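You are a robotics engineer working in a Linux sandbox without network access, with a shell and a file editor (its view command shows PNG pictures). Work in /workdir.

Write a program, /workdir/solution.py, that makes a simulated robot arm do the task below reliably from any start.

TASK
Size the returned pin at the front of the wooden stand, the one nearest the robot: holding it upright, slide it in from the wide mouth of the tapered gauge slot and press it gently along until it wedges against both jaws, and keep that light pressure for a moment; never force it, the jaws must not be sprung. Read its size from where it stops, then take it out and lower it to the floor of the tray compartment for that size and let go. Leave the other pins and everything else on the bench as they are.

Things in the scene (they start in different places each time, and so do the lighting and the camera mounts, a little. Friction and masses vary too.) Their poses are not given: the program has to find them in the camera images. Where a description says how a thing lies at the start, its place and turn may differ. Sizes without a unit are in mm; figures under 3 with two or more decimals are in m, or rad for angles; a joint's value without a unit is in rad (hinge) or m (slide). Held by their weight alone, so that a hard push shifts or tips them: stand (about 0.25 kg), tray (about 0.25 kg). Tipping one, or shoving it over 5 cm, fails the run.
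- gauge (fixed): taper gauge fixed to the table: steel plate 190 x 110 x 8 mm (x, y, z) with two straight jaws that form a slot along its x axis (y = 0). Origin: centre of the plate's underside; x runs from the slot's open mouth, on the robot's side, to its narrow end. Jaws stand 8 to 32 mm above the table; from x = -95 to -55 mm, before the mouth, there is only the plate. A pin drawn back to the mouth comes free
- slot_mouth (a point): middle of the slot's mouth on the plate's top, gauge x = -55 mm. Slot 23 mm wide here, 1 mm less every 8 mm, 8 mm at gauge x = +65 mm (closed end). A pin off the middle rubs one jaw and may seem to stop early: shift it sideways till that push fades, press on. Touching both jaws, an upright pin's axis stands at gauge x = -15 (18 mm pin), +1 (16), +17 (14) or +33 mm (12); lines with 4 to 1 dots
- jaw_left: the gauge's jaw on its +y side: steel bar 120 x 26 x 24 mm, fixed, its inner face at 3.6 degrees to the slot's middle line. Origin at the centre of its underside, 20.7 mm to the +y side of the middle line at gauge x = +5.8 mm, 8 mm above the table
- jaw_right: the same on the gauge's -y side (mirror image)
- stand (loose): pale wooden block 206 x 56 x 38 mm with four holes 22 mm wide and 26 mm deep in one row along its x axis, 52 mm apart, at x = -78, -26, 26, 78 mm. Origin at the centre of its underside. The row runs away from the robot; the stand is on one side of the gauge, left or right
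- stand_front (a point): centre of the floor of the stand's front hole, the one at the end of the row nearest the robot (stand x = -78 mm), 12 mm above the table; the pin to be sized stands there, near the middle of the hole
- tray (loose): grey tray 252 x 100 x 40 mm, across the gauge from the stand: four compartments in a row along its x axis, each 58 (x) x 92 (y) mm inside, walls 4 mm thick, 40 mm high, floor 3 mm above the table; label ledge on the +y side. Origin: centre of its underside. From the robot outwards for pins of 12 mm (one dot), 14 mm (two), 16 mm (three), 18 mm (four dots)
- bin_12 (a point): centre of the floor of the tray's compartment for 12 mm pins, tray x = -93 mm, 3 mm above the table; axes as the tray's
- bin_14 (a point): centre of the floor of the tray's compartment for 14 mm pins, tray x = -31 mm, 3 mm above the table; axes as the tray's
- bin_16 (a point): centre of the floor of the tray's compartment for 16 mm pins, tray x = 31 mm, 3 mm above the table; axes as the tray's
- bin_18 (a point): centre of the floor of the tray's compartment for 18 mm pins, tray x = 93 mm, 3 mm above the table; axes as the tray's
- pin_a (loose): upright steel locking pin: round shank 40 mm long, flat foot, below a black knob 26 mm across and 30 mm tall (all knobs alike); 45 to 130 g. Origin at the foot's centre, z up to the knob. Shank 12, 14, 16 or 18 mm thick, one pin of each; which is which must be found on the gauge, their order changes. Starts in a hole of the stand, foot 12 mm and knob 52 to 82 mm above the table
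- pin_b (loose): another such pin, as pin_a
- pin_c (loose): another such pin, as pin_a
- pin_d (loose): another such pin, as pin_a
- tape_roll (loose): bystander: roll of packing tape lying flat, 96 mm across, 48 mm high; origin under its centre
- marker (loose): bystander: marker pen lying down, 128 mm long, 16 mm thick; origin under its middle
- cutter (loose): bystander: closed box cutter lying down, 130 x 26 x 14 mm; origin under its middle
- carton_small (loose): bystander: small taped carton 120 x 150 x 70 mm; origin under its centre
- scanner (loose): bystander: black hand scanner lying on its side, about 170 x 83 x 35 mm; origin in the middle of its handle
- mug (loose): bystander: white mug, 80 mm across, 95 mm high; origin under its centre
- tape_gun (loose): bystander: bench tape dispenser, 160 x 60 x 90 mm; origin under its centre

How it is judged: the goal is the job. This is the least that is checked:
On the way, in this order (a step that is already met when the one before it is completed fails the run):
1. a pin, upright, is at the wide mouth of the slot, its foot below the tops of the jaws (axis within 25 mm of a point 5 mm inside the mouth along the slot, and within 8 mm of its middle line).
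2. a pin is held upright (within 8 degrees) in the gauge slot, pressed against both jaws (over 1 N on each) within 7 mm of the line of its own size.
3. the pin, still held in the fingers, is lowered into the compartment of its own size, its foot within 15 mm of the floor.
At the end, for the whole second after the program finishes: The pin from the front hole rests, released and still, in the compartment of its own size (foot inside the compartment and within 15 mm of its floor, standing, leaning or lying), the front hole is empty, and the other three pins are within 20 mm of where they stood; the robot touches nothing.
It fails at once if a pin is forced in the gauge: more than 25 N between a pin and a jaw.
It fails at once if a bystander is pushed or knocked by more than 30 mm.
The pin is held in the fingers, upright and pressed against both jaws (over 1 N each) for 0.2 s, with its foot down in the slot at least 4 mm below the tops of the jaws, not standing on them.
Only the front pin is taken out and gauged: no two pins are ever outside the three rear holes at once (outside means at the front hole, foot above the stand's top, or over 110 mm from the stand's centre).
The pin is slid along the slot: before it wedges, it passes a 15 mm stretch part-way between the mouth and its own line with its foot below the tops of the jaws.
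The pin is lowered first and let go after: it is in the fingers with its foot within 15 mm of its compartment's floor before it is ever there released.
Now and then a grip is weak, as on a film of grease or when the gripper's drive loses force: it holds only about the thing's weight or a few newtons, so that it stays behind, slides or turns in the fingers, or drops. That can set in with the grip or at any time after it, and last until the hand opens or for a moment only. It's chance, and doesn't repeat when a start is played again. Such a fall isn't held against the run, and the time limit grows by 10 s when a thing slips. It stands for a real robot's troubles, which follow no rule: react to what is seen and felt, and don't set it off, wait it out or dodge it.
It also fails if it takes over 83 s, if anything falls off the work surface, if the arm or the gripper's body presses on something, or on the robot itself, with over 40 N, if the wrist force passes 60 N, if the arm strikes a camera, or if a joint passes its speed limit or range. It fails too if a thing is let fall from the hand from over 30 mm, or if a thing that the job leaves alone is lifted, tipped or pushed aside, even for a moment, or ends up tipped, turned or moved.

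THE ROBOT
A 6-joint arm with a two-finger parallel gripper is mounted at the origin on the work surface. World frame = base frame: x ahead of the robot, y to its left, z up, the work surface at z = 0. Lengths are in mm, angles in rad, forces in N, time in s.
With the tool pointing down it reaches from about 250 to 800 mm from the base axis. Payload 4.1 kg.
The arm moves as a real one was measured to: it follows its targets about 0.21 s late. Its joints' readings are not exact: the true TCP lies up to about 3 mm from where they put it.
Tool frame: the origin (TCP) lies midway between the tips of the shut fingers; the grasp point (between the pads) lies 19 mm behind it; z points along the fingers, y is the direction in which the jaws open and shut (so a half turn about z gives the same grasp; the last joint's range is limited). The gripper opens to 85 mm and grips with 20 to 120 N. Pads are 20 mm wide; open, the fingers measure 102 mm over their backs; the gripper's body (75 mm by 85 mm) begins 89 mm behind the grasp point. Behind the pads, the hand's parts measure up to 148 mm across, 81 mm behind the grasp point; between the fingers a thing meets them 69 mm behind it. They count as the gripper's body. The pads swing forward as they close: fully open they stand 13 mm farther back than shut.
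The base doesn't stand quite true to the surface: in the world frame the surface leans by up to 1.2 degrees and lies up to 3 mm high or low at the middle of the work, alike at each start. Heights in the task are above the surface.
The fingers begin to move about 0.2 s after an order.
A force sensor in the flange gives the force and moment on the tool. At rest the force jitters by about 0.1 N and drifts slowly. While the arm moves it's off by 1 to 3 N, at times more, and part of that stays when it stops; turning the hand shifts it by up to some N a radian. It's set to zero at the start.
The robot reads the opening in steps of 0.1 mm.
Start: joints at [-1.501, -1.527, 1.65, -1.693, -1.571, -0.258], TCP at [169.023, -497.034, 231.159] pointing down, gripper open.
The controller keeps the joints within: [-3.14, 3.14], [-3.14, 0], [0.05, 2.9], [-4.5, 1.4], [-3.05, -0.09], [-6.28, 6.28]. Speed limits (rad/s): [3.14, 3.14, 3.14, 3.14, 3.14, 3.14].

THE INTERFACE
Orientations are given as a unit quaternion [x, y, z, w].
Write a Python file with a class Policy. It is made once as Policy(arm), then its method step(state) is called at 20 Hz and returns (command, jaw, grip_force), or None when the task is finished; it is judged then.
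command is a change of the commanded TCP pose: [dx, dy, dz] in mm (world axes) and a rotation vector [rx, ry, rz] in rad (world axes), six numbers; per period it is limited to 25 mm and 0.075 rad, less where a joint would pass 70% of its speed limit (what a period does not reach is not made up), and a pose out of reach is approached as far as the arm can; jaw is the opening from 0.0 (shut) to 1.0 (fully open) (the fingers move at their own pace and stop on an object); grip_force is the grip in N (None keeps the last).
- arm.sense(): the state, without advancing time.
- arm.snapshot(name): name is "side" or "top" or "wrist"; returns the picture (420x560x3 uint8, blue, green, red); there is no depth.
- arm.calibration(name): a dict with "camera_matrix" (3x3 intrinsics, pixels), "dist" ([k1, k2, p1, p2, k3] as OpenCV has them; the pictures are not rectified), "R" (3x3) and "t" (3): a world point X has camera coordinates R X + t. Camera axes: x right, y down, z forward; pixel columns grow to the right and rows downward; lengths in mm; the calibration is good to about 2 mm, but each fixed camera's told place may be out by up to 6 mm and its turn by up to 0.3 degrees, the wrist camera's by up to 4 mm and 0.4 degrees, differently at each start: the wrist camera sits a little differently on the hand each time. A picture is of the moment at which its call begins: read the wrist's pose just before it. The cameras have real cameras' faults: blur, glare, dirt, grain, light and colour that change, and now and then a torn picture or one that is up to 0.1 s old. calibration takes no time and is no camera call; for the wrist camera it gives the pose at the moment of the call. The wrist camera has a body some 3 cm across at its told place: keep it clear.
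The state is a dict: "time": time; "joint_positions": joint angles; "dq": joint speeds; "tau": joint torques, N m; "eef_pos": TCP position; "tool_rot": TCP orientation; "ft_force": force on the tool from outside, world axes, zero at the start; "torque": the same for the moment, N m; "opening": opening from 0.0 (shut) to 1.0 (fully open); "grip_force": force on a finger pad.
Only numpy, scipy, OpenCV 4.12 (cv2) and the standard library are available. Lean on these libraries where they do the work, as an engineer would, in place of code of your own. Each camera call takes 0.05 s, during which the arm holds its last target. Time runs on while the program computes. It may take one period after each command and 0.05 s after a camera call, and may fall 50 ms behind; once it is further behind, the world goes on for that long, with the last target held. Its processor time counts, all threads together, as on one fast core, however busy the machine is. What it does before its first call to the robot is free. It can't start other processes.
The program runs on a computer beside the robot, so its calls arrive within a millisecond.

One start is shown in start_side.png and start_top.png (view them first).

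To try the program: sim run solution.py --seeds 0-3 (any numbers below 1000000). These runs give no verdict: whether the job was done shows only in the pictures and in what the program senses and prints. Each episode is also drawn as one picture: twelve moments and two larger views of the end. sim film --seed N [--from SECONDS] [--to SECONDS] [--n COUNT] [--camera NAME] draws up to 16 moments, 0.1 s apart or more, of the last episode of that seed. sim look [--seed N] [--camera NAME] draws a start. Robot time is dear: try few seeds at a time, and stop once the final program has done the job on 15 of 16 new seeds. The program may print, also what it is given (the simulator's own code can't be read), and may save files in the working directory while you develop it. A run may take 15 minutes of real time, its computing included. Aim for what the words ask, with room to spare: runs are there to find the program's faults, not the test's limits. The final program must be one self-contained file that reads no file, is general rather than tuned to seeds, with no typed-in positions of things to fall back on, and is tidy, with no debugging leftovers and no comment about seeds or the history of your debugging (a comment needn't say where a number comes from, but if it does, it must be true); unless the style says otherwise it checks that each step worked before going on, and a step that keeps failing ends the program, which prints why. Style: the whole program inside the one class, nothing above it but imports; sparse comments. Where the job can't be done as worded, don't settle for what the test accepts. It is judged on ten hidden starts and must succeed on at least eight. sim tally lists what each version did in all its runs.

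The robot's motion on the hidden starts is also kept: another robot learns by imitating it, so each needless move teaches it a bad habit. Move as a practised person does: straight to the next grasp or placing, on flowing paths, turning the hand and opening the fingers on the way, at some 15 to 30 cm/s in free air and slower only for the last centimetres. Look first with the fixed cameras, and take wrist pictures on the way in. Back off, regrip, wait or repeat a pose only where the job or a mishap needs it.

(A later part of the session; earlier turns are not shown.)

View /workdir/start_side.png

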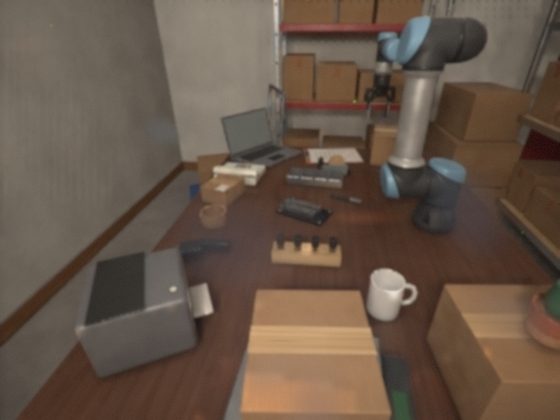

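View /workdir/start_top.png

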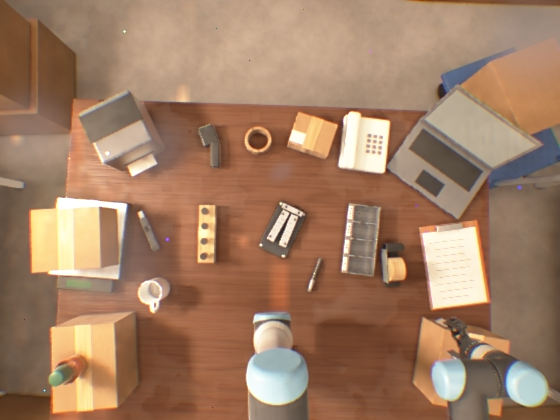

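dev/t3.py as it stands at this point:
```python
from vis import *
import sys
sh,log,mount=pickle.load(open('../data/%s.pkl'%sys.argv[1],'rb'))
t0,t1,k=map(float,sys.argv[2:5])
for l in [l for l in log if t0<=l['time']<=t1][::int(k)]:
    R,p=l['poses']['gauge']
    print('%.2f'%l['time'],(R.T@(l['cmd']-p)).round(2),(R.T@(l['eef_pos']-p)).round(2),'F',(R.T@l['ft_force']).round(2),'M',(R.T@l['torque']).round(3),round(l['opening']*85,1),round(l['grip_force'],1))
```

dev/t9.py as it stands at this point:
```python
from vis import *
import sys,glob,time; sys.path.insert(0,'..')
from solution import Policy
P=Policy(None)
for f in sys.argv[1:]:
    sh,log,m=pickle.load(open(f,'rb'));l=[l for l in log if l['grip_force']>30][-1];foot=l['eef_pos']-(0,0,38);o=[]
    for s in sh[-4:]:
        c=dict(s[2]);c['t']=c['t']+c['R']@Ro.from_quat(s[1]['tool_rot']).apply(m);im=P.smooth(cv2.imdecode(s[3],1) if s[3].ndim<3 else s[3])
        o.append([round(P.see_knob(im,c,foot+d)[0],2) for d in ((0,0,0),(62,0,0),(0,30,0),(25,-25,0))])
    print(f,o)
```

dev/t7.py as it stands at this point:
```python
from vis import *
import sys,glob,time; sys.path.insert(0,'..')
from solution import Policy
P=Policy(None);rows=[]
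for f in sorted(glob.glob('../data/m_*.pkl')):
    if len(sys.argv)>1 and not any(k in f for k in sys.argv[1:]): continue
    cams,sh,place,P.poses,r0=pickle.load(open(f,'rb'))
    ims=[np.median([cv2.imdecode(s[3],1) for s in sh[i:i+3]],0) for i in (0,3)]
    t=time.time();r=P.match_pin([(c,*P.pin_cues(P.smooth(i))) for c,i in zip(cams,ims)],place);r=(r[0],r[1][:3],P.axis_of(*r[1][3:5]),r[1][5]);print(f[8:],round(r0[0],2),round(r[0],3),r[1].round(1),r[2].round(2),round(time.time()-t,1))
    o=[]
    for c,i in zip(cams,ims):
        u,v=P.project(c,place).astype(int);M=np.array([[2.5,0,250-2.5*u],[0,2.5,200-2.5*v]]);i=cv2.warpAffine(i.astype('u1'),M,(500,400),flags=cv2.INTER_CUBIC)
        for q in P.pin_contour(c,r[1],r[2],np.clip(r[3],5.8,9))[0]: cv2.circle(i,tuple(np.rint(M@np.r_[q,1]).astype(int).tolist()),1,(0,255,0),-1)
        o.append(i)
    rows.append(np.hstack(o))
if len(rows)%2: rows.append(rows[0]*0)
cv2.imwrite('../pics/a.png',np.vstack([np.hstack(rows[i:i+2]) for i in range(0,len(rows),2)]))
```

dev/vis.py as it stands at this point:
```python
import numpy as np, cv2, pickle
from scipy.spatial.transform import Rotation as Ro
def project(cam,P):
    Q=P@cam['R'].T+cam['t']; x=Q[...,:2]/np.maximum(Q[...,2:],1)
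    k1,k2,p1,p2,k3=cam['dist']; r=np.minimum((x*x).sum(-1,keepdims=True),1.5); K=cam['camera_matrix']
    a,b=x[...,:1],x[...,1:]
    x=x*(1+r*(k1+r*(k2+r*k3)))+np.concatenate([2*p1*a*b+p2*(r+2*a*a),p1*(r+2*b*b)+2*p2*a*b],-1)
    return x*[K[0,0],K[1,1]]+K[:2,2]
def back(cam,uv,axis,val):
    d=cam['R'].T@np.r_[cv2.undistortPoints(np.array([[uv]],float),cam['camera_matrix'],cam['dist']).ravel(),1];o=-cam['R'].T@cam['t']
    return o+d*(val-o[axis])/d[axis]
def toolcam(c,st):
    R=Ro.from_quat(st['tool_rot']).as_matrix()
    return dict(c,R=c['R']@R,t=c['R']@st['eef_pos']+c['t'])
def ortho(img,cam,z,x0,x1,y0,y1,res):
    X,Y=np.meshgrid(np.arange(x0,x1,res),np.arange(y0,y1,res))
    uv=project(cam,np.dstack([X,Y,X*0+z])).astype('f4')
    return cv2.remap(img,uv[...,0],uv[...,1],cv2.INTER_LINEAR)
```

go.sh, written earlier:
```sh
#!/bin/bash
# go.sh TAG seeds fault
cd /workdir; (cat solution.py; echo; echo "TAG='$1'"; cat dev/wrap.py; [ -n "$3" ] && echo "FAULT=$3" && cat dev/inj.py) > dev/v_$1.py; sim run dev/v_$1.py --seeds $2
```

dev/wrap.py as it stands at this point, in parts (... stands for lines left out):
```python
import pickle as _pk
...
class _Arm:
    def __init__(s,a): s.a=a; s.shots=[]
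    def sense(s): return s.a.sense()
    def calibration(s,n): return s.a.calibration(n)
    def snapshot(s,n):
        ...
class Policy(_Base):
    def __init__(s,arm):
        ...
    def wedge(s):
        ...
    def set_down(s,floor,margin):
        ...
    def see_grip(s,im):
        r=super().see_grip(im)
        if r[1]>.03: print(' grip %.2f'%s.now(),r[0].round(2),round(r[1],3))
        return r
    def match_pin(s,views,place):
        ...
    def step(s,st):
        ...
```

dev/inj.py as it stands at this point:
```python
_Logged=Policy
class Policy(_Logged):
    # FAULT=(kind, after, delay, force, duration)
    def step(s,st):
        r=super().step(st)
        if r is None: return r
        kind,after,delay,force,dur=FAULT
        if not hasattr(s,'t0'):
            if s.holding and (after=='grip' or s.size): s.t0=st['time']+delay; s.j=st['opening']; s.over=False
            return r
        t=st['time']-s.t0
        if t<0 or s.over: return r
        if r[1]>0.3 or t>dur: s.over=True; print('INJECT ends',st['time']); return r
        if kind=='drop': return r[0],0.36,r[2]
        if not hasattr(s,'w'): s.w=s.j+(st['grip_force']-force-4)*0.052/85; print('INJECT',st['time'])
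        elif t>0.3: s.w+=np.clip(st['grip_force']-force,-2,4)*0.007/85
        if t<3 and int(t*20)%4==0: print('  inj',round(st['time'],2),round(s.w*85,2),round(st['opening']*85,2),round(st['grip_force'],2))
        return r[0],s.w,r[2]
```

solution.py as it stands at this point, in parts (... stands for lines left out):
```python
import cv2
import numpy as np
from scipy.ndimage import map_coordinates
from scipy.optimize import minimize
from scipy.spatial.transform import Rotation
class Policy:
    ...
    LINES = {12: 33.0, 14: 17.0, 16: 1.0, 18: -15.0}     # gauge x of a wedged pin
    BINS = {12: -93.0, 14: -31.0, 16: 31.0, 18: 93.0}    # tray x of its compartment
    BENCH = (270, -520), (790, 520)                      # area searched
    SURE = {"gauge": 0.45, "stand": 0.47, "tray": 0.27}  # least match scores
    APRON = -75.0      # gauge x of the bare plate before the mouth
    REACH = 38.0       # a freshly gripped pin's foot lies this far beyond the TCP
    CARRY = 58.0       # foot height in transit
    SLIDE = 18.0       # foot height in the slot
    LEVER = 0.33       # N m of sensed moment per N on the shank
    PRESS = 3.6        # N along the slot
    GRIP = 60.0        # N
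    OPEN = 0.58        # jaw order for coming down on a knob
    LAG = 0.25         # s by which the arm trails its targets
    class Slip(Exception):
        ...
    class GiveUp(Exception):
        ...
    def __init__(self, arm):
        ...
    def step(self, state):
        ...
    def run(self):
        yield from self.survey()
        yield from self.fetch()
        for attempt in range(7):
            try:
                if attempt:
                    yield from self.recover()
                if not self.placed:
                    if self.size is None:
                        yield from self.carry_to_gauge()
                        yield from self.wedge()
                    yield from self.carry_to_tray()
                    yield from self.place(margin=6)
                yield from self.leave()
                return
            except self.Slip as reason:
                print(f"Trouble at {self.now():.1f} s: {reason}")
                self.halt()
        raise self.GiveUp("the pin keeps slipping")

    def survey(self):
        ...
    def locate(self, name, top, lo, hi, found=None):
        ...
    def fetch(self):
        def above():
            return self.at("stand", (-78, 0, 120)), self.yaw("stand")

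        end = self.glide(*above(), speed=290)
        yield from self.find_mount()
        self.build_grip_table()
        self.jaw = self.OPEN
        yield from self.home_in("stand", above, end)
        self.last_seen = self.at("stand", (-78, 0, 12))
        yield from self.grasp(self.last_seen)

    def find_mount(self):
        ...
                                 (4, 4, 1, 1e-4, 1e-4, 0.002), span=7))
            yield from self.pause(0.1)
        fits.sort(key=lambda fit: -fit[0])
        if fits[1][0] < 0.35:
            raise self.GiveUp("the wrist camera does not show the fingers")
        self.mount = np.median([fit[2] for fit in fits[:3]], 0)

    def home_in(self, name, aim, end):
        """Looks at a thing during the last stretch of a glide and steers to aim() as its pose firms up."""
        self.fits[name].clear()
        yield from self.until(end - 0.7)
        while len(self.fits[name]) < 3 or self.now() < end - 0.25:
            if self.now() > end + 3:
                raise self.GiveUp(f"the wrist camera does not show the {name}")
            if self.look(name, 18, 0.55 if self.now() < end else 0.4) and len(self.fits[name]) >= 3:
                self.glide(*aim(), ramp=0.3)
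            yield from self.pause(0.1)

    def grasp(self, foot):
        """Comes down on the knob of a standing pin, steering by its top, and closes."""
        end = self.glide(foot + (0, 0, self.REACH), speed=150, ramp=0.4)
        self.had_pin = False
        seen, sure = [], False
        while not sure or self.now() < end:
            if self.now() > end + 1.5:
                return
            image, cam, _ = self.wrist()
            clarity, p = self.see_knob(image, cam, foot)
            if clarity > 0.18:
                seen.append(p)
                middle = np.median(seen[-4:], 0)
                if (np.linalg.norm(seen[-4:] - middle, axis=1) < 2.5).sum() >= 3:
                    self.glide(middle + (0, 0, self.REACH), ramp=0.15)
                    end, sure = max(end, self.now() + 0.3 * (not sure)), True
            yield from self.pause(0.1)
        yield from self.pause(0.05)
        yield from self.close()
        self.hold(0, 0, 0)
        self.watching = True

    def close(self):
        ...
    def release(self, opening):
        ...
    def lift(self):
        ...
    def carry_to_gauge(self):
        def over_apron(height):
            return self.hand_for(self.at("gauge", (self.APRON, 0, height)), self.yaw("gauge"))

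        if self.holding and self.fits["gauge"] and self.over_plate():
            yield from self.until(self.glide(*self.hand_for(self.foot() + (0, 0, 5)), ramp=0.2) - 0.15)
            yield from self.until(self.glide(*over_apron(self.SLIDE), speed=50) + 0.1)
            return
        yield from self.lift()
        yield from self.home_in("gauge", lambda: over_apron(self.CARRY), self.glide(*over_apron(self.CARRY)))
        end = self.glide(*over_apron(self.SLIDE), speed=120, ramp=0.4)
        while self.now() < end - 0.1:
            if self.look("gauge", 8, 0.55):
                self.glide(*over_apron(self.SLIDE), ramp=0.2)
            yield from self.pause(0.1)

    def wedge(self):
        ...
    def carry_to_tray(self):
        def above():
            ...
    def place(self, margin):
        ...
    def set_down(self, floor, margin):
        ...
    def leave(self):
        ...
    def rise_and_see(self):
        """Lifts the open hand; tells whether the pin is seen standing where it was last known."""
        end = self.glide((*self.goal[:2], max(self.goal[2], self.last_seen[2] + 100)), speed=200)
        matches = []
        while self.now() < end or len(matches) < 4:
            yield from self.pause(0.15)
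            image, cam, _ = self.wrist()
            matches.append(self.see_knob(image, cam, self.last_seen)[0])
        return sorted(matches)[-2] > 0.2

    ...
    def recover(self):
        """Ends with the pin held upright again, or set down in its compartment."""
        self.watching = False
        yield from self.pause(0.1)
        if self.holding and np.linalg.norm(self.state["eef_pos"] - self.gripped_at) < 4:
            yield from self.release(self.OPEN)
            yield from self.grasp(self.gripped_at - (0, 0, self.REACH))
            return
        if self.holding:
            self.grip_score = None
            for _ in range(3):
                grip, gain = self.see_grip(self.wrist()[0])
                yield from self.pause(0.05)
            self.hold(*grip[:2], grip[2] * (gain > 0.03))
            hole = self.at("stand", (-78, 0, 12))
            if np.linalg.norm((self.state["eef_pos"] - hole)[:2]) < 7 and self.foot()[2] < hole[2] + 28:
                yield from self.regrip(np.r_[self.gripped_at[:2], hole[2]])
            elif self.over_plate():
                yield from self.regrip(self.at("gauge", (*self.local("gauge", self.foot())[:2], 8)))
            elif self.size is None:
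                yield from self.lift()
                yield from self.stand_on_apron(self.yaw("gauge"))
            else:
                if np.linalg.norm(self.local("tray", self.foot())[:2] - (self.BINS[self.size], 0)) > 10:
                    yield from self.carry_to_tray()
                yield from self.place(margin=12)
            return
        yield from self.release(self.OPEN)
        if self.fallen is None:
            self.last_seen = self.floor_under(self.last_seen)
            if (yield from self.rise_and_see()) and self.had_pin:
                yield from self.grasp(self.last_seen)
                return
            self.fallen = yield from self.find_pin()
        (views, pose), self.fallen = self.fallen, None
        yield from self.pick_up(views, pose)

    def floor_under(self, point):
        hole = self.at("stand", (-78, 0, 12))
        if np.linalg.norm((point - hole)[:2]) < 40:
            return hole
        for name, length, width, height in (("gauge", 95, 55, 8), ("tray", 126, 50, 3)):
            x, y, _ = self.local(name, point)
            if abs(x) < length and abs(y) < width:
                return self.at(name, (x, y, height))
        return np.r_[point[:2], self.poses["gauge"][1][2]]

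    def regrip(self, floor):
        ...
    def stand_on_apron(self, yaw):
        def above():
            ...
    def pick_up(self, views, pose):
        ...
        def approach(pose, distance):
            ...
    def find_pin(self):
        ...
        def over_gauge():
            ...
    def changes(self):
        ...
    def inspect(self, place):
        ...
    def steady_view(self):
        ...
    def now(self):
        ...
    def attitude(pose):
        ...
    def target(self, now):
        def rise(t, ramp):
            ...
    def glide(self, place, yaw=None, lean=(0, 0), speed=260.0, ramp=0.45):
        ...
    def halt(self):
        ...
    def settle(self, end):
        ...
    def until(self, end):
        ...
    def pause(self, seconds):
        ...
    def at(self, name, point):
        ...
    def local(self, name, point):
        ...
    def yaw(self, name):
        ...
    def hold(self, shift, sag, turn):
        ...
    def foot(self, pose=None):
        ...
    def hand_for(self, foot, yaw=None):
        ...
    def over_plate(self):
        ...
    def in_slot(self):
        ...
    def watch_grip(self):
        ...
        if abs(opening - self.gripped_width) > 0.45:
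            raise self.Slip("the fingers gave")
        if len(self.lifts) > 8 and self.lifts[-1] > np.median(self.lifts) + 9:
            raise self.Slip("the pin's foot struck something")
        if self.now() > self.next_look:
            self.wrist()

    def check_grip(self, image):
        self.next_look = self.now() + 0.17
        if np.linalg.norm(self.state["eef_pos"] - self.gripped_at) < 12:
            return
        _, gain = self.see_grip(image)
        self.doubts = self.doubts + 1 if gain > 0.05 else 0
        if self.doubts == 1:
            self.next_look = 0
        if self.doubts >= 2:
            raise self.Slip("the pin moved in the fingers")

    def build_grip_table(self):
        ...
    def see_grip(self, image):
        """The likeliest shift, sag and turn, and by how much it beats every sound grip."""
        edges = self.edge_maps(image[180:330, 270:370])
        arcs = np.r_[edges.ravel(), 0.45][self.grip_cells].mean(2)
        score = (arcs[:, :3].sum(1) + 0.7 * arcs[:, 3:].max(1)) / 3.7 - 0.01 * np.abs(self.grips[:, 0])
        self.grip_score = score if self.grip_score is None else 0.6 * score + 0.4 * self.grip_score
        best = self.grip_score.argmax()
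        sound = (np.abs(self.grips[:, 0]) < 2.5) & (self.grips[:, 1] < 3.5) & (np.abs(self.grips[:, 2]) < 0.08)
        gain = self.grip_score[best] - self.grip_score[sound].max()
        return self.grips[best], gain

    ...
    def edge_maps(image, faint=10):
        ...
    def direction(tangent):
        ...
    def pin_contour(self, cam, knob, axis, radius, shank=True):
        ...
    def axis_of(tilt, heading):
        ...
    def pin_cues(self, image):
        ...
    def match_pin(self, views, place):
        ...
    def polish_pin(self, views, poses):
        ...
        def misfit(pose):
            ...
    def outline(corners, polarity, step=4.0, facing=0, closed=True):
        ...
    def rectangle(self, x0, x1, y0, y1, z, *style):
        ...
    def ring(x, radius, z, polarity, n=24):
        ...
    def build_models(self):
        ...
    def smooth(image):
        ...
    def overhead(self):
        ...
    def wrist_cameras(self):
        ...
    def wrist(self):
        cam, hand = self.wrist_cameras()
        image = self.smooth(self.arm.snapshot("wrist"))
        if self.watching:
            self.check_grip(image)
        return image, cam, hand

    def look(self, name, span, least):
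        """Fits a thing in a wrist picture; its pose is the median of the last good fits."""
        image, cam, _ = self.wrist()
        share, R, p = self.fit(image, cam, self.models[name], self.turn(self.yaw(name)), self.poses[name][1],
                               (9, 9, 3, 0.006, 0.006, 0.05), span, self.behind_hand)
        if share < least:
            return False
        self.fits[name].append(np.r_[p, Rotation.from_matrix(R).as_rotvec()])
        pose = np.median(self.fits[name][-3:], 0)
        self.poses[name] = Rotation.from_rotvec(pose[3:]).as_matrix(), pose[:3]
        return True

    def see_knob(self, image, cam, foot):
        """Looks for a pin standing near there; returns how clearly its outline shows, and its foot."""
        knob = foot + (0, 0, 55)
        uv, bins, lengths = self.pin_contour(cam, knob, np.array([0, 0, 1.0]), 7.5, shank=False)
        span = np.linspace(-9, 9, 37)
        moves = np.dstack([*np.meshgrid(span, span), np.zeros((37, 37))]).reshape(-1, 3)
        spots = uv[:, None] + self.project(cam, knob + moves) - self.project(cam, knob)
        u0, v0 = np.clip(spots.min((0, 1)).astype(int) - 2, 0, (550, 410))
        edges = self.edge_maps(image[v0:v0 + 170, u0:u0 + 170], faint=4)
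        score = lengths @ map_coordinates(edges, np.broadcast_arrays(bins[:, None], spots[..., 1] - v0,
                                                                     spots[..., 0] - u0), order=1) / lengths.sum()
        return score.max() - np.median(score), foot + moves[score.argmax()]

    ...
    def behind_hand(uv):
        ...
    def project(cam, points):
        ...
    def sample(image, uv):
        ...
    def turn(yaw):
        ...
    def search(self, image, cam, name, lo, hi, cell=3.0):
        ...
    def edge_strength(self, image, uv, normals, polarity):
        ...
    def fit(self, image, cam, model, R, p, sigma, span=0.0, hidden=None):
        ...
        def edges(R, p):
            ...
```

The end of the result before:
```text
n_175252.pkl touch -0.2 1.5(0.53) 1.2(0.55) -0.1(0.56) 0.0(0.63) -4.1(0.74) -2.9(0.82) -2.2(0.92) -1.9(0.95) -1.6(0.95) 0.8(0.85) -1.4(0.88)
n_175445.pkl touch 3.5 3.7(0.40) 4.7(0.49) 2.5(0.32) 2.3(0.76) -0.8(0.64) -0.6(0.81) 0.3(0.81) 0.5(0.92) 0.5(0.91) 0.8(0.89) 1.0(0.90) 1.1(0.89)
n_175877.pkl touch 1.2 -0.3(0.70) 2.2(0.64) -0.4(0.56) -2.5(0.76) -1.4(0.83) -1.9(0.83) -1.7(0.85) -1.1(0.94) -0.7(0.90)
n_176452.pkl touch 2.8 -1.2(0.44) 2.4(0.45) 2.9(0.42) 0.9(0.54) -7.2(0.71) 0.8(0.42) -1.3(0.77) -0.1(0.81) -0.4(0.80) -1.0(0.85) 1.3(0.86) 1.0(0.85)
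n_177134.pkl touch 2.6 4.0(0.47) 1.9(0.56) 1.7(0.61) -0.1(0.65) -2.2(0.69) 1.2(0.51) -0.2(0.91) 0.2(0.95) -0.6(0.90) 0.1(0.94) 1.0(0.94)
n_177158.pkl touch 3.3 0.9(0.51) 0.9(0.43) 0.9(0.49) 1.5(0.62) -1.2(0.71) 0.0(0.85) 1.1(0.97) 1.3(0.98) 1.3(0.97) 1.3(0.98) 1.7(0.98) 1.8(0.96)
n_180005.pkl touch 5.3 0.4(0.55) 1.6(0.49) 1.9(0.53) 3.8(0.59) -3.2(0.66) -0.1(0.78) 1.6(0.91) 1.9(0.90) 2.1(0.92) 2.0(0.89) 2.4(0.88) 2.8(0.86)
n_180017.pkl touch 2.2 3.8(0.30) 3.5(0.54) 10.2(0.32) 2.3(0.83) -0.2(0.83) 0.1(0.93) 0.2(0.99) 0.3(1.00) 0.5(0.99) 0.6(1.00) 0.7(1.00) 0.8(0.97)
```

```bash
cd /workdir; python3 - <<'E'
s=open('solution.py').read()
def between(a,b,new):
    global s
    i=s.index(a);j=s.index(b,i);s=s[:i]+new+s[j:]
def rep(a,b):
    global s
    assert a in s,a
    s=s.replace(a,b)
between("    def home_in(self","    def grasp(self",'''    def home_in(self, name, aim, end):
        """Looks at a thing during the last stretch of a glide and steers to aim() once two sightings agree."""
        self.fits[name].clear()
        yield from self.until(end - 0.85)
        self.next_look = end
        yield from self.until(max(end - 0.7, self.now() + 0.05))
        firm = False
        while not firm or self.now() < end - 0.3:
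            if self.now() > end + 3:
                raise self.GiveUp(f"the wrist camera does not show the {name}")
            if self.refit(name, *self.wrist()[:2], span=18):
                self.glide(*aim(), ramp=0.3)
                firm = True
            yield from self.pause(0.1)

''')
rep('''    def grasp(self, foot):''','''    def grasp(self, foot, in_stand=False):''')
rep('''            clarity, p = self.see_knob(image, cam, foot)
''','''            if in_stand and self.refit("stand", image, cam, span=8):
                foot = self.at("stand", (-78, 0, 12))
            clarity, p = self.see_knob(image, cam, foot)
''')
rep('''                seen.append(p)
                middle''','''                seen.append(p[:2])
                middle''')
rep("self.glide(middle + (0, 0, self.REACH), ramp=0.15)","self.glide((*middle, foot[2] + self.REACH), ramp=0.15)")
rep("yield from self.grasp(self.last_seen)\n\n    def find_mount","yield from self.grasp(self.last_seen, in_stand=True)\n\n    def find_mount")
rep('self.look("gauge", 8, 0.55)','self.refit("gauge", *self.wrist()[:2], span=8)')
between("    def look(self","    def see_knob(self",'''    def refit(self, name, image, cam, span):
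        """Fits a thing in a wrist picture; its pose is renewed if one of the last two fits agrees."""
        share, R, p = self.fit(image, cam, self.models[name], self.turn(self.yaw(name)), self.poses[name][1],
                               (9, 9, 3, 0.006, 0.006, 0.05), span, self.behind_hand)
        if share < 0.42:
            return False
        fits = self.fits[name]
        fits.append(np.r_[p, Rotation.from_matrix(R).as_rotvec()])
        if not any(np.linalg.norm(fit[:2] - p[:2]) < 3 for fit in fits[-3:-1]):
            return False
        pose = np.median(fits[-3:], 0)
        self.poses[name] = Rotation.from_rotvec(pose[3:]).as_matrix(), pose[:3]
        return True

''')
rep("while self.now() < end or len(matches) < 4:","while self.now() < end + self.LAG or len(matches) < 4:")
rep("place(margin=6)","place(margin=7)")
rep("self.at(\"stand\", (-78, 0, 12))","self.at(\"stand\", self.HOLE)")
rep('    BENCH =','    HOLE = (-78, 0, 12)                                  # floor of the stand\'s front hole\n    BENCH =')
open('solution.py','w').write(s)
E
rm data/n_*; dev/go.sh o 108-111 & (dev/go.sh p 27 "('drop','size',2.25,0,0.6)"; dev/go.sh q 28 "('drop','grip',0.0,0,0.7)") > /tmp/o2 & wait; cat /tmp/o2
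```

```text
seed 108: ran (20.39 s, 0.24 s of it while the program computed)
  peaks (forces smoothed over 0.04 s; joint_speed as a share of its limit): {'wrist_N': 11.38, 'joint_speed': 0.27}
  printed:
    The pin wedged at gauge x = 35.1 mm: size 12 mm
     wedge 7.9s side max 1.1 end 0.2; push max 4.8 end 4.1
     touch 3.4
    The 12 mm pin is in its compartment
    log o_176427
seed 109: ran (19.41 s, 0.26 s of it while the program computed)
  peaks (forces smoothed over 0.04 s; joint_speed as a share of its limit): {'wrist_N': 10.81, 'joint_speed': 0.31}
  printed:
    The pin wedged at gauge x = 2.3 mm: size 16 mm
     wedge 5.4s side max 1.3 end 0.2; push max 4.9 end 4.0
     touch 1.7
    The 16 mm pin is in its compartment
    log o_173112
seed 110: ran (20.76 s, 0.26 s of it while the program computed)
  peaks (forces smoothed over 0.04 s; joint_speed as a share of its limit): {'wrist_N': 8.84, 'joint_speed': 0.31}
  printed:
    The pin wedged at gauge x = 18.7 mm: size 14 mm
     wedge 6.5s side max 0.6 end -0.0; push max 4.2 end 3.6
     touch 3.0
    The 14 mm pin is in its compartment
    log o_178532
seed 111: ran (21.96 s, 0.26 s of it while the program computed)
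  peaks (forces smoothed over 0.04 s; joint_speed as a share of its limit): {'wrist_N': 12.41, 'joint_speed': 0.27}
  printed:
    The pin wedged at gauge x = 34.6 mm: size 12 mm
     wedge 8.0s side max 1.2 end -0.3; push max 4.2 end 3.7
     touch 2.8
    The 12 mm pin is in its compartment
    log o_179926
seed 108 drawn, picture: /workdir/pics/film_30_108.png
seed 109 drawn, picture: /workdir/pics/film_30_109.png
seed 110 drawn, picture: /workdir/pics/film_30_110.png
seed 111 drawn, picture: /workdir/pics/film_30_111.png
4 run
seed 27: ran (48.4 s, 2.6 s of it while the program computed)
  peaks (forces smoothed over 0.04 s; joint_speed as a share of its limit): {'wrist_N': 13.3, 'joint_speed': 0.36}
  printed:
    The pin wedged at gauge x = 3.0 mm: size 16 mm
     wedge 5.5s side max 0.9 end -0.1; push max 4.1 end 3.5
    Trouble at 13.6 s: the grip went weak
     grip 13.79 [ 0.   13.5   0.52] 0.115
     grip 13.89 [0.   9.   0.34] 0.132
     grip 13.99 [-1.  18.   0.5] 0.148
    INJECT ends 14.0417
    Trouble at 14.4 s: the pin left the fingers
     match [591. 194.  20.] 0.42 [571.43, 250.51, 47.78, 0.77, 1.75, 7.0]
     touch 2.3
     touch -0.5
    The 16 mm pin is in its compartment
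    log p_177819
seed 27 drawn, picture: /workdir/pics/film_26_27.png
1 run
seed 28: ran (21.63 s, 0.23 s of it while the program computed)
  peaks (forces smoothed over 0.04 s; joint_speed as a share of its limit): {'wrist_N': 8.28, 'joint_speed': 0.32}
  printed:
    Trouble at 3.9 s: the grip went weak
     grip 4.03 [ 0.   16.5   0.34] 0.198
     grip 4.13 [ 0.   22.5   0.39] 0.141
     grip 4.23 [ 0.   22.5   0.34] 0.127
    INJECT ends 4.1833
     touch 0.4
    The pin wedged at gauge x = -13.8 mm: size 18 mm
     wedge 4.4s side max 1.2 end 0.1; push max 5.2 end 4.2
     touch 1.7
    The 18 mm pin is in its compartment
    log q_181392
seed 28 drawn, picture: /workdir/pics/film_31_28.png
1 run
```

```bash
cd /workdir; python3 - <<'E'
s=open('solution.py').read()
def between(a,b,new):
    global s
    i=s.index(a);j=s.index(b,i);s=s[:i]+new+s[j:]
def rep(a,b):
    global s
    assert a in s,a
    s=s.replace(a,b)
between('''            self.grip_score = None
            for _ in range(3):''','''            hole = self.at''','''            yield from self.measure_grip()
''')
rep('''    def check_grip(self''','''    def measure_grip(self):
        """Hanging free, a pin can only sag; pushed along the gauge, it can turn but sag no more than to the plate."""
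        self.grip_score = None
        for _ in range(3):
            self.see_grip(self.wrist()[0])
            yield from self.pause(0.05)
        shift, sag, turn = self.grips.T
        possible = sag < 14 if self.over_plate() else (np.abs(shift) < 1.5) & (np.abs(turn) < 0.01)
        self.hold(*self.grips[((self.grip_score - 0.1 * np.abs(turn)) * possible).argmax()])

    def check_grip(self''')
rep('''        _, gain = self.see_grip(image)
        self.doubts = self.doubts + 1 if gain > 0.05 else 0''','''        self.doubts = self.doubts + 1 if self.see_grip(image) > 0.05 else 0''')
rep('"""The likeliest shift, sag and turn, and by how much it beats every sound grip."""','"""Scores every shift, sag and turn; returns by how much the best beats every sound grip."""')
rep("        best = self.grip_score.argmax()\n","")
rep('''        gain = self.grip_score[best] - self.grip_score[sound].max()
        return self.grips[best], gain''','''        return self.grip_score.max() - self.grip_score[sound].max()''')
open('solution.py','w').write(s)
s=open('dev/wrap.py').read()
s=s.replace("if r[1]>.03: print(' grip %.2f'%s.now(),r[0].round(2),round(r[1],3))","if r>.03: print(' grip %.2f'%s.now(),s.grips[s.grip_score.argmax()].round(2),round(r,3))")
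open('dev/wrap.py','w').write(s)
s=open('dev/inj.py').read()
s=s.replace("(st['grip_force']-force-4)*0.052/85","(st['grip_force']-force)*0.0585/85").replace("if t<3 and int(t*20)%4==0","if t<1.5 and int(t*20)%6==0")
open('dev/inj.py','w').write(s)
E
rm data/[opq]_*; dev/go.sh r 27 "('drop','size',2.65,0,0.5)" >/tmp/o1 & dev/go.sh s 29 "('weak','grip',0.9,1.2,99)" >/tmp/o2 & dev/go.sh t 30 "('weak','grip',4.5,0.6,99)" > /tmp/o3 & wait; cat /tmp/o[123]
```

```text
seed 27: ran (23.58 s, 0.23 s of it while the program computed)
  peaks (forces smoothed over 0.04 s; joint_speed as a share of its limit): {'wrist_N': 9.18, 'joint_speed': 0.2}
  printed:
    Trouble at 3.5 s: the fingers gave
     touch -6.5
    The pin wedged at gauge x = 1.8 mm: size 16 mm
     wedge 5.5s side max 1.1 end -0.2; push max 4.6 end 3.6
    Trouble at 19.5 s: the grip went weak
     grip 19.63 [ 0.   13.5   0.03] 0.094
     grip 19.73 [ 0.   13.5  -0.03] 0.053
     grip 19.83 [ 2.   10.5  -0.03] 0.06
    INJECT ends 19.7833
     touch 8.1
    The 16 mm pin is in its compartment
    log r_177819
seed 27 drawn, picture: /workdir/pics/film_34_27.png
1 run
seed 29: stopped at 83.00 s: out of time (83.0 s, 16.96 s of it while the program computed)
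  peaks (forces smoothed over 0.04 s; joint_speed as a share of its limit): {'wrist_N': 10.54, 'joint_speed': 0.24}
  printed:
    INJECT 4.2
      inj 4.2 25.53 22.14 59.02
      inj 4.25 25.53 22.14 59.02
    Trouble at 4.5 s: the grip went weak
      inj 4.55 25.55 25.58 4.23
      inj 4.85 25.61 25.58 3.97
      inj 5.4 25.75 25.69 1.83
    INJECT ends 9.0
     touch 3.4
    Trouble at 11.8 s: the pin's knob is not where it should be
     match [481. -24.  20.] 0.25 [519.58, 27.12, 37.41, 1.56, 3.06, 9.04]
     match [481.  36.  20.] 0.32 [479.51, 60.16, 70.23, 0.01, 0.04, 6.95]
    Trouble at 29.5 s: the pin's knob is not where it should be
     match [484. -20.  20.] 0.26 [515.98, 26.18, 44.24, 1.15, 3.17, 8.56]
     match [484.  40.  20.] 0.32 [479.48, 59.97, 64.29, -0.01, -0.01, 6.12]
    Trouble at 46.9 s: the pin's knob is not where it should be
     match [483. -20.  20.] 0.26 [519.73, 27.94, 33.84, 1.49, 5.99, 9.65]
     match [483.  40.  20.] 0.32 [479.52, 60.47, 70.12, 0.02, -0.04, 6.51]
    Trouble at 64.5 s: the pin's knob is not where it should be
     match [484. -20.  20.] 0.26 [520.23, 28.17, 34.28, 1.48, 6.02, 8.73]
     match [484.  40.  20.] 0.34 [479.28, 60.73, 69.61, -0.03, 3.14, 7.61]
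    Trouble at 82.0 s: the pin's knob is not where it should be
seed 29 drawn, picture: /workdir/pics/film_32_29.png
1 run
seed 30: ran (34.99 s, 2.09 s of it while the program computed)
  peaks (forces smoothed over 0.04 s; joint_speed as a share of its limit): {'wrist_N': 11.01, 'joint_speed': 0.28}
  printed:
    Trouble at 4.8 s: the grip went weak
     touch -6.4
    INJECT ends 9.075
    The pin wedged at gauge x = 34.5 mm: size 12 mm
     wedge 7.6s side max 0.4 end -0.3; push max 5.6 end 4.4
     touch 3.4
     match [ 400. -358.   20.] 0.37 [411.35, -341.88, 58.84, -0.01, 0.05, 8.01]
    The 12 mm pin is in its compartment
    log t_177258
seed 30 drawn, picture: /workdir/pics/film_33_30.png
1 run
```

```bash
cd /workdir/dev; python3 t3.py r_177819 3.0 4.0 1 | cut -c1-150; echo; python3 t3.py t_177258 4.0 9.5 2 | cut -c1-150;  python3 t9.py ../data/t_177258.pkl; python3 t7.py m_s_ | head -3; python3 -c "
from vis import *
import glob
sh,log,m=pickle.load(open('../data/t_177258.pkl','rb'))
t=[l['time'] for l in log if l['grip_force']>30][-1]
a=[s for s in sh if s[0]=='wrist' and t<s[1]['time']<t+2.2][:5]
cv2.imwrite('../pics/b.png',np.hstack([cv2.resize(cv2.imdecode(s[3],1)[170:330,240:400],None,fx=2.5,fy=2.5,interpolation=cv2.INTER_CUBIC) for s in a]))"; cd ..; sim film --seed 29 --from 8 --to 12 --n 8 --camera wrist
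```

View /workdir/pics/b.png

View /workdir/pics/a.png

```text
3.03 [-108.45 -242.05   48.79] [-108.56 -242.18   49.8 ] F [-1.7   4.87 -0.51] M [0.183 0.048 0.039] 49.3 0.0
3.08 [-108.45 -242.05   48.79] [-108.5  -242.16   49.44] F [-1.38  5.19 -0.98] M [0.181 0.05  0.043] 43.4 0.0
3.13 [-108.45 -242.05   48.79] [-108.52 -242.12   49.19] F [-1.65  5.32 -0.75] M [0.195 0.055 0.038] 35.9 0.0
3.18 [-108.45 -242.05   48.79] [-108.47 -242.08   49.06] F [-2.16  5.81 -0.58] M [0.174 0.073 0.027] 28.5 0.0
3.23 [-108.45 -242.05   48.93] [-108.3  -242.12   49.18] F [-3.44  7.28  8.3 ] M [1.054 0.659 0.032] 22.5 60.6
3.28 [-108.45 -242.05   52.04] [-108.26 -242.14   49.29] F [-3.91  6.89  7.81] M [0.849 0.666 0.021] 22.5 59.3
3.38 [-108.45 -242.05   55.79] [-108.27 -242.09   49.26] F [-3.82  6.95  6.83] M [0.793 0.627 0.02 ] 22.5 59.3
3.43 [-108.45 -242.05   61.09] [-108.38 -242.01   49.39] F [-1.87  5.13 -0.6 ] M [ 0.24  -0.012  0.029] 22.5 59.2
3.48 [-108.49 -242.     55.59] [-108.54 -241.95   50.08] F [-2.48  5.16 -0.86] M [0.164 0.094 0.037] 23.9 33.8
3.53 [-108.49 -242.     55.59] [-108.58 -241.95   51.86] F [-3.07  5.31 -0.25] M [0.2   0.116 0.028] 25.6 4.5
3.58 [-108.49 -242.     55.59] [-108.47 -242.05   53.88] F [-2.48  5.12 -0.15] M [0.217 0.104 0.021] 25.6 3.5
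3.68 [-108.49 -242.     55.59] [-108.44 -242.05   55.3 ] F [-2.71  5.31 -0.3 ] M [0.204 0.082 0.032] 25.5 4.4
3.78 [-108.49 -242.     55.59] [-108.48 -242.06   55.53] F [-2.6   5.41 -0.01] M [0.14  0.072 0.037] 25.5 5.0
3.88 [-108.49 -242.     55.59] [-108.51 -242.     55.55] F [-2.51  5.44 -0.27] M [0.123 0.075 0.042] 25.5 5.0
3.93 [-108.5  -242.     55.59] [-108.51 -242.03   55.55] F [-2.74  5.32 -0.22] M [0.119 0.081 0.029] 25.5 5.0
3.98 [-108.53 -242.01   55.58] [-108.52 -242.03   55.6 ] F [-2.8   5.23 -0.19] M [0.13  0.098 0.027] 25.5 5.0

4.08 [-54.13 306.24  55.44] [-54.7  305.95  67.76] F [-1.42 -3.13 -0.07] M [ 0.068 -0.03   0.03 ] 49.3 0.0
4.17 [-54.12 306.31  54.96] [-54.46 306.05  61.49] F [-1.45 -2.81 -0.77] M [ 0.    -0.002  0.035] 49.3 0.0
4.28 [-54.12 306.31  54.92] [-54.3  306.12  57.93] F [-2.37 -2.74 -0.53] M [ 0.017 -0.012  0.06 ] 49.3 0.0
4.38 [-54.12 306.31  54.92] [-54.18 306.21  56.19] F [-1.71 -1.39 -0.12] M [ 0.01  -0.022  0.026] 49.3 0.0
4.47 [-54.12 306.31  54.92] [-54.16 306.27  55.4 ] F [-1.93 -2.94 -0.13] M [ 0.036 -0.037  0.064] 35.9 0.0
4.58 [-54.12 306.31  55.06] [-53.82 306.34  55.41] F [-3.19 -3.18  9.43] M [-0.06   0.755  0.051] 22.5 60.9
4.72 [-54.12 306.31  61.92] [-53.84 306.38  55.49] F [-4.16 -2.95  8.43] M [-0.006  0.796  0.051] 22.5 59.5
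4.83 [-54.16 306.31  61.71] [-54.2  306.31  56.2 ] F [-1.74 -2.03 -1.64] M [-0.017 -0.018  0.043] 24.9 14.1
4.92 [-54.16 306.31  61.71] [-54.1  306.28  60.  ] F [-2.81 -2.47  0.9 ] M [ 0.015 -0.028  0.069] 25.6 3.3
5.12 [-54.16 306.31  61.71] [-54.12 306.33  61.62] F [-1.3  -2.39 -0.94] M [-0.002 -0.026  0.048] 25.5 4.4
5.28 [-54.15 306.31  61.71] [-54.22 306.31  61.62] F [-1.52 -2.41 -0.86] M [ 0.024 -0.019  0.034] 25.5 4.4
5.38 [-54.03 306.29  61.71] [-54.17 306.3   61.66] F [-1.42 -2.4  -0.85] M [ 0.039 -0.018  0.018] 25.5 4.4
5.47 [-53.79 306.27  61.69] [-54.14 306.32  61.67] F [-1.5  -2.33 -0.98] M [ 0.015 -0.024  0.029] 25.5 4.4
5.58 [-53.44 306.22  61.68] [-54.06 306.26  61.65] F [-1.66 -2.52 -0.76] M [-0.024 -0.     0.04 ] 25.5 4.4
5.67 [-53.11 306.18  61.66] [-53.84 306.23  61.67] F [-1.92 -2.66 -0.32] M [-0.035 -0.005  0.034] 25.5 4.4
5.78 [-52.91 306.16  61.65] [-53.56 306.2   61.67] F [-1.5  -2.71 -0.27] M [-0.044  0.016  0.035] 25.5 4.4
5.88 [-52.84 306.15  61.65] [-53.31 306.15  61.61] F [-2.   -2.43  0.27] M [-0.077  0.015  0.039] 25.5 4.4
5.97 [-52.84 306.15  61.65] [-53.06 306.12  61.64] F [-1.9  -2.59  0.41] M [-0.051  0.014  0.059] 25.5 4.4
6.08 [-52.84 306.15  61.65] [-52.92 306.13  61.65] F [-2.03 -2.38  0.63] M [-0.053  0.027  0.049] 25.5 4.4
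6.17 [-52.84 306.15  61.65] [-52.86 306.1   61.62] F [-2.22 -2.54  0.43] M [-0.068  0.017  0.039] 25.5 4.4
6.28 [-52.84 306.15  61.65] [-52.87 306.11  61.61] F [-1.91 -2.58  0.31] M [-0.053  0.01   0.064] 25.5 4.4
6.38 [-52.84 306.15  61.65] [-52.83 306.14  61.64] F [-1.78 -2.92  0.49] M [-0.068 -0.002  0.051] 25.5 4.4
6.47 [-52.84 306.15  61.65] [-52.85 306.11  61.61] F [-1.75 -2.5   0.26] M [-0.053  0.028  0.047] 25.5 4.4
6.58 [-52.84 306.15  61.65] [-52.85 306.11  61.61] F [-1.87 -2.7   0.34] M [-0.068  0.048  0.037] 25.5 4.4
6.67 [-52.84 306.15  61.3 ] [-52.85 306.13  61.59] F [-1.77 -2.72  0.36] M [-0.077  0.021  0.043] 25.5 4.4
6.78 [-52.84 306.15  60.6 ] [-52.81 306.11  61.64] F [-1.89 -2.74  0.65] M [-0.059  0.011  0.038] 25.5 4.5
6.88 [-52.84 306.15  59.9 ] [-52.76 306.1   61.37] F [-2.09 -2.99  0.41] M [-0.077  0.014  0.05 ] 25.5 4.5
6.97 [-52.84 306.15  59.2 ] [-52.79 306.1   60.86] F [-2.06 -2.49  0.33] M [-0.081  0.027  0.06 ] 25.5 4.5
7.08 [-52.84 306.15  58.5 ] [-52.82 306.1   60.21] F [-2.63 -2.39  0.6 ] M [-0.104  0.022  0.066] 25.5 4.6
7.17 [-52.84 306.15  57.8 ] [-52.8  306.1   59.56] F [-2.4  -2.17  0.2 ] M [-0.097  0.007  0.056] 25.5 4.7
7.28 [-52.84 306.15  57.1 ] [-52.82 306.08  58.85] F [-2.25 -2.26  0.07] M [-0.121  0.01   0.071] 25.5 4.8
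7.38 [-52.84 306.15  56.4 ] [-52.77 306.11  58.2 ] F [-2.   -1.85  0.65] M [-0.103  0.018  0.061] 25.5 4.8
7.47 [-52.84 306.15  55.7 ] [-52.84 306.11  57.45] F [-1.56 -2.65  0.67] M [-0.079  0.019  0.043] 25.5 4.9
7.58 [-52.84 306.15  55.  ] [-52.81 306.08  56.77] F [-1.55 -2.47  0.68] M [-0.108  0.015  0.035] 25.6 4.4
7.67 [-52.84 306.15  54.3 ] [-52.78 306.1   56.13] F [-1.24 -2.12  0.42] M [-0.129 -0.003  0.021] 25.6 4.4
7.78 [-52.84 306.15  53.6 ] [-52.76 306.1   55.42] F [-1.62 -2.5  -0.22] M [-0.127  0.014  0.041] 25.6 4.4
7.88 [-52.84 306.15  54.67] [-52.81 306.08  54.67] F [-1.72 -2.26  0.48] M [-0.127  0.013  0.048] 25.6 4.4
7.97 [-52.84 306.15  54.67] [-52.85 306.1   54.08] F [-1.3  -1.65  0.31] M [-0.086  0.021  0.066] 25.6 4.4
8.07 [-52.84 306.15  54.67] [-52.84 306.09  54.25] F [-1.36 -1.45  0.11] M [-0.015 -0.019  0.031] 25.6 4.3
8.18 [-52.84 306.15  54.67] [-52.78 306.13  54.5 ] F [-1.72 -1.58  0.8 ] M [ 0.038 -0.015  0.053] 38.9 0.0
8.28 [-52.84 306.15  54.67] [-52.85 306.14  54.54] F [-1.58 -1.77  0.8 ] M [ 0.05  -0.033  0.05 ] 46.8 0.0
8.38 [-52.86 306.15  54.68] [-52.83 306.14  54.63] F [-1.4  -1.74  0.62] M [ 0.059 -0.026  0.048] 46.8 0.0
8.53 [-53.07 306.18  54.73] [-52.81 306.11  54.67] F [-1.33 -1.82  0.59] M [ 0.05  -0.02   0.034] 46.8 0.0
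8.68 [-53.6  306.22  54.84] [-52.91 306.17  54.65] F [-1.34 -1.67  0.6 ] M [ 0.042 -0.023  0.027] 46.8 0.0
8.82 [-56.14 306.01  54.91] [-53.12 306.2   54.69] F [-1.75 -1.66  0.47] M [ 0.038 -0.045  0.056] 46.8 0.0
8.97 [-56.32 306.01  54.92] [-53.91 306.17  54.8 ] F [-1.24 -2.65 -0.13] M [ 0.044 -0.051  0.039] 46.8 0.0
9.12 [-56.31 306.17  54.92] [-55.47 306.07  54.86] F [-1.69 -2.11 -0.3 ] M [0.035 0.003 0.031] 46.8 0.0
9.22 [-56.3  306.25  54.92] [-55.94 306.06  54.89] F [-2.01 -2.39  0.37] M [ 0.045 -0.001  0.039] 46.8 0.0
9.32 [-56.3  306.25  54.92] [-56.15 306.12  54.92] F [-2.02 -2.63  0.13] M [ 0.031 -0.026  0.064] 46.8 0.0
9.43 [-56.3  306.25  54.92] [-56.23 306.19  54.89] F [-1.79 -2.43 -0.08] M [ 0.054 -0.033  0.042] 40.8 0.0
../data/t_177258.pkl [[np.float64(0.22), np.float64(0.13), np.float64(0.13), np.float64(0.11)], [np.float64(0.23), np.float64(0.11), np.float64(0.13), np.float64(0.18)], [np.float64(0.24), np.float64(0.1), np.float64(0.13), np.float64(0.17)], [np.float64(0.23), np.float64(0.11), np.float64(0.13), np.float64(0.18)]]
m_s_179756_21.pkl 0.25 0.252 [519.4  27.4  38.6] [ 0.96 -0.28 -0.06] 1.9
m_s_179756_26.pkl 0.32 0.326 [479.5  60.3  69.4] [ 0.02 -0.    1.  ] 1.8
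m_s_179756_39.pkl 0.26 0.264 [520.   28.2  33.9] [ 0.97 -0.21  0.08] 1.8
picture: /workdir/pics/part_4_29.png
```

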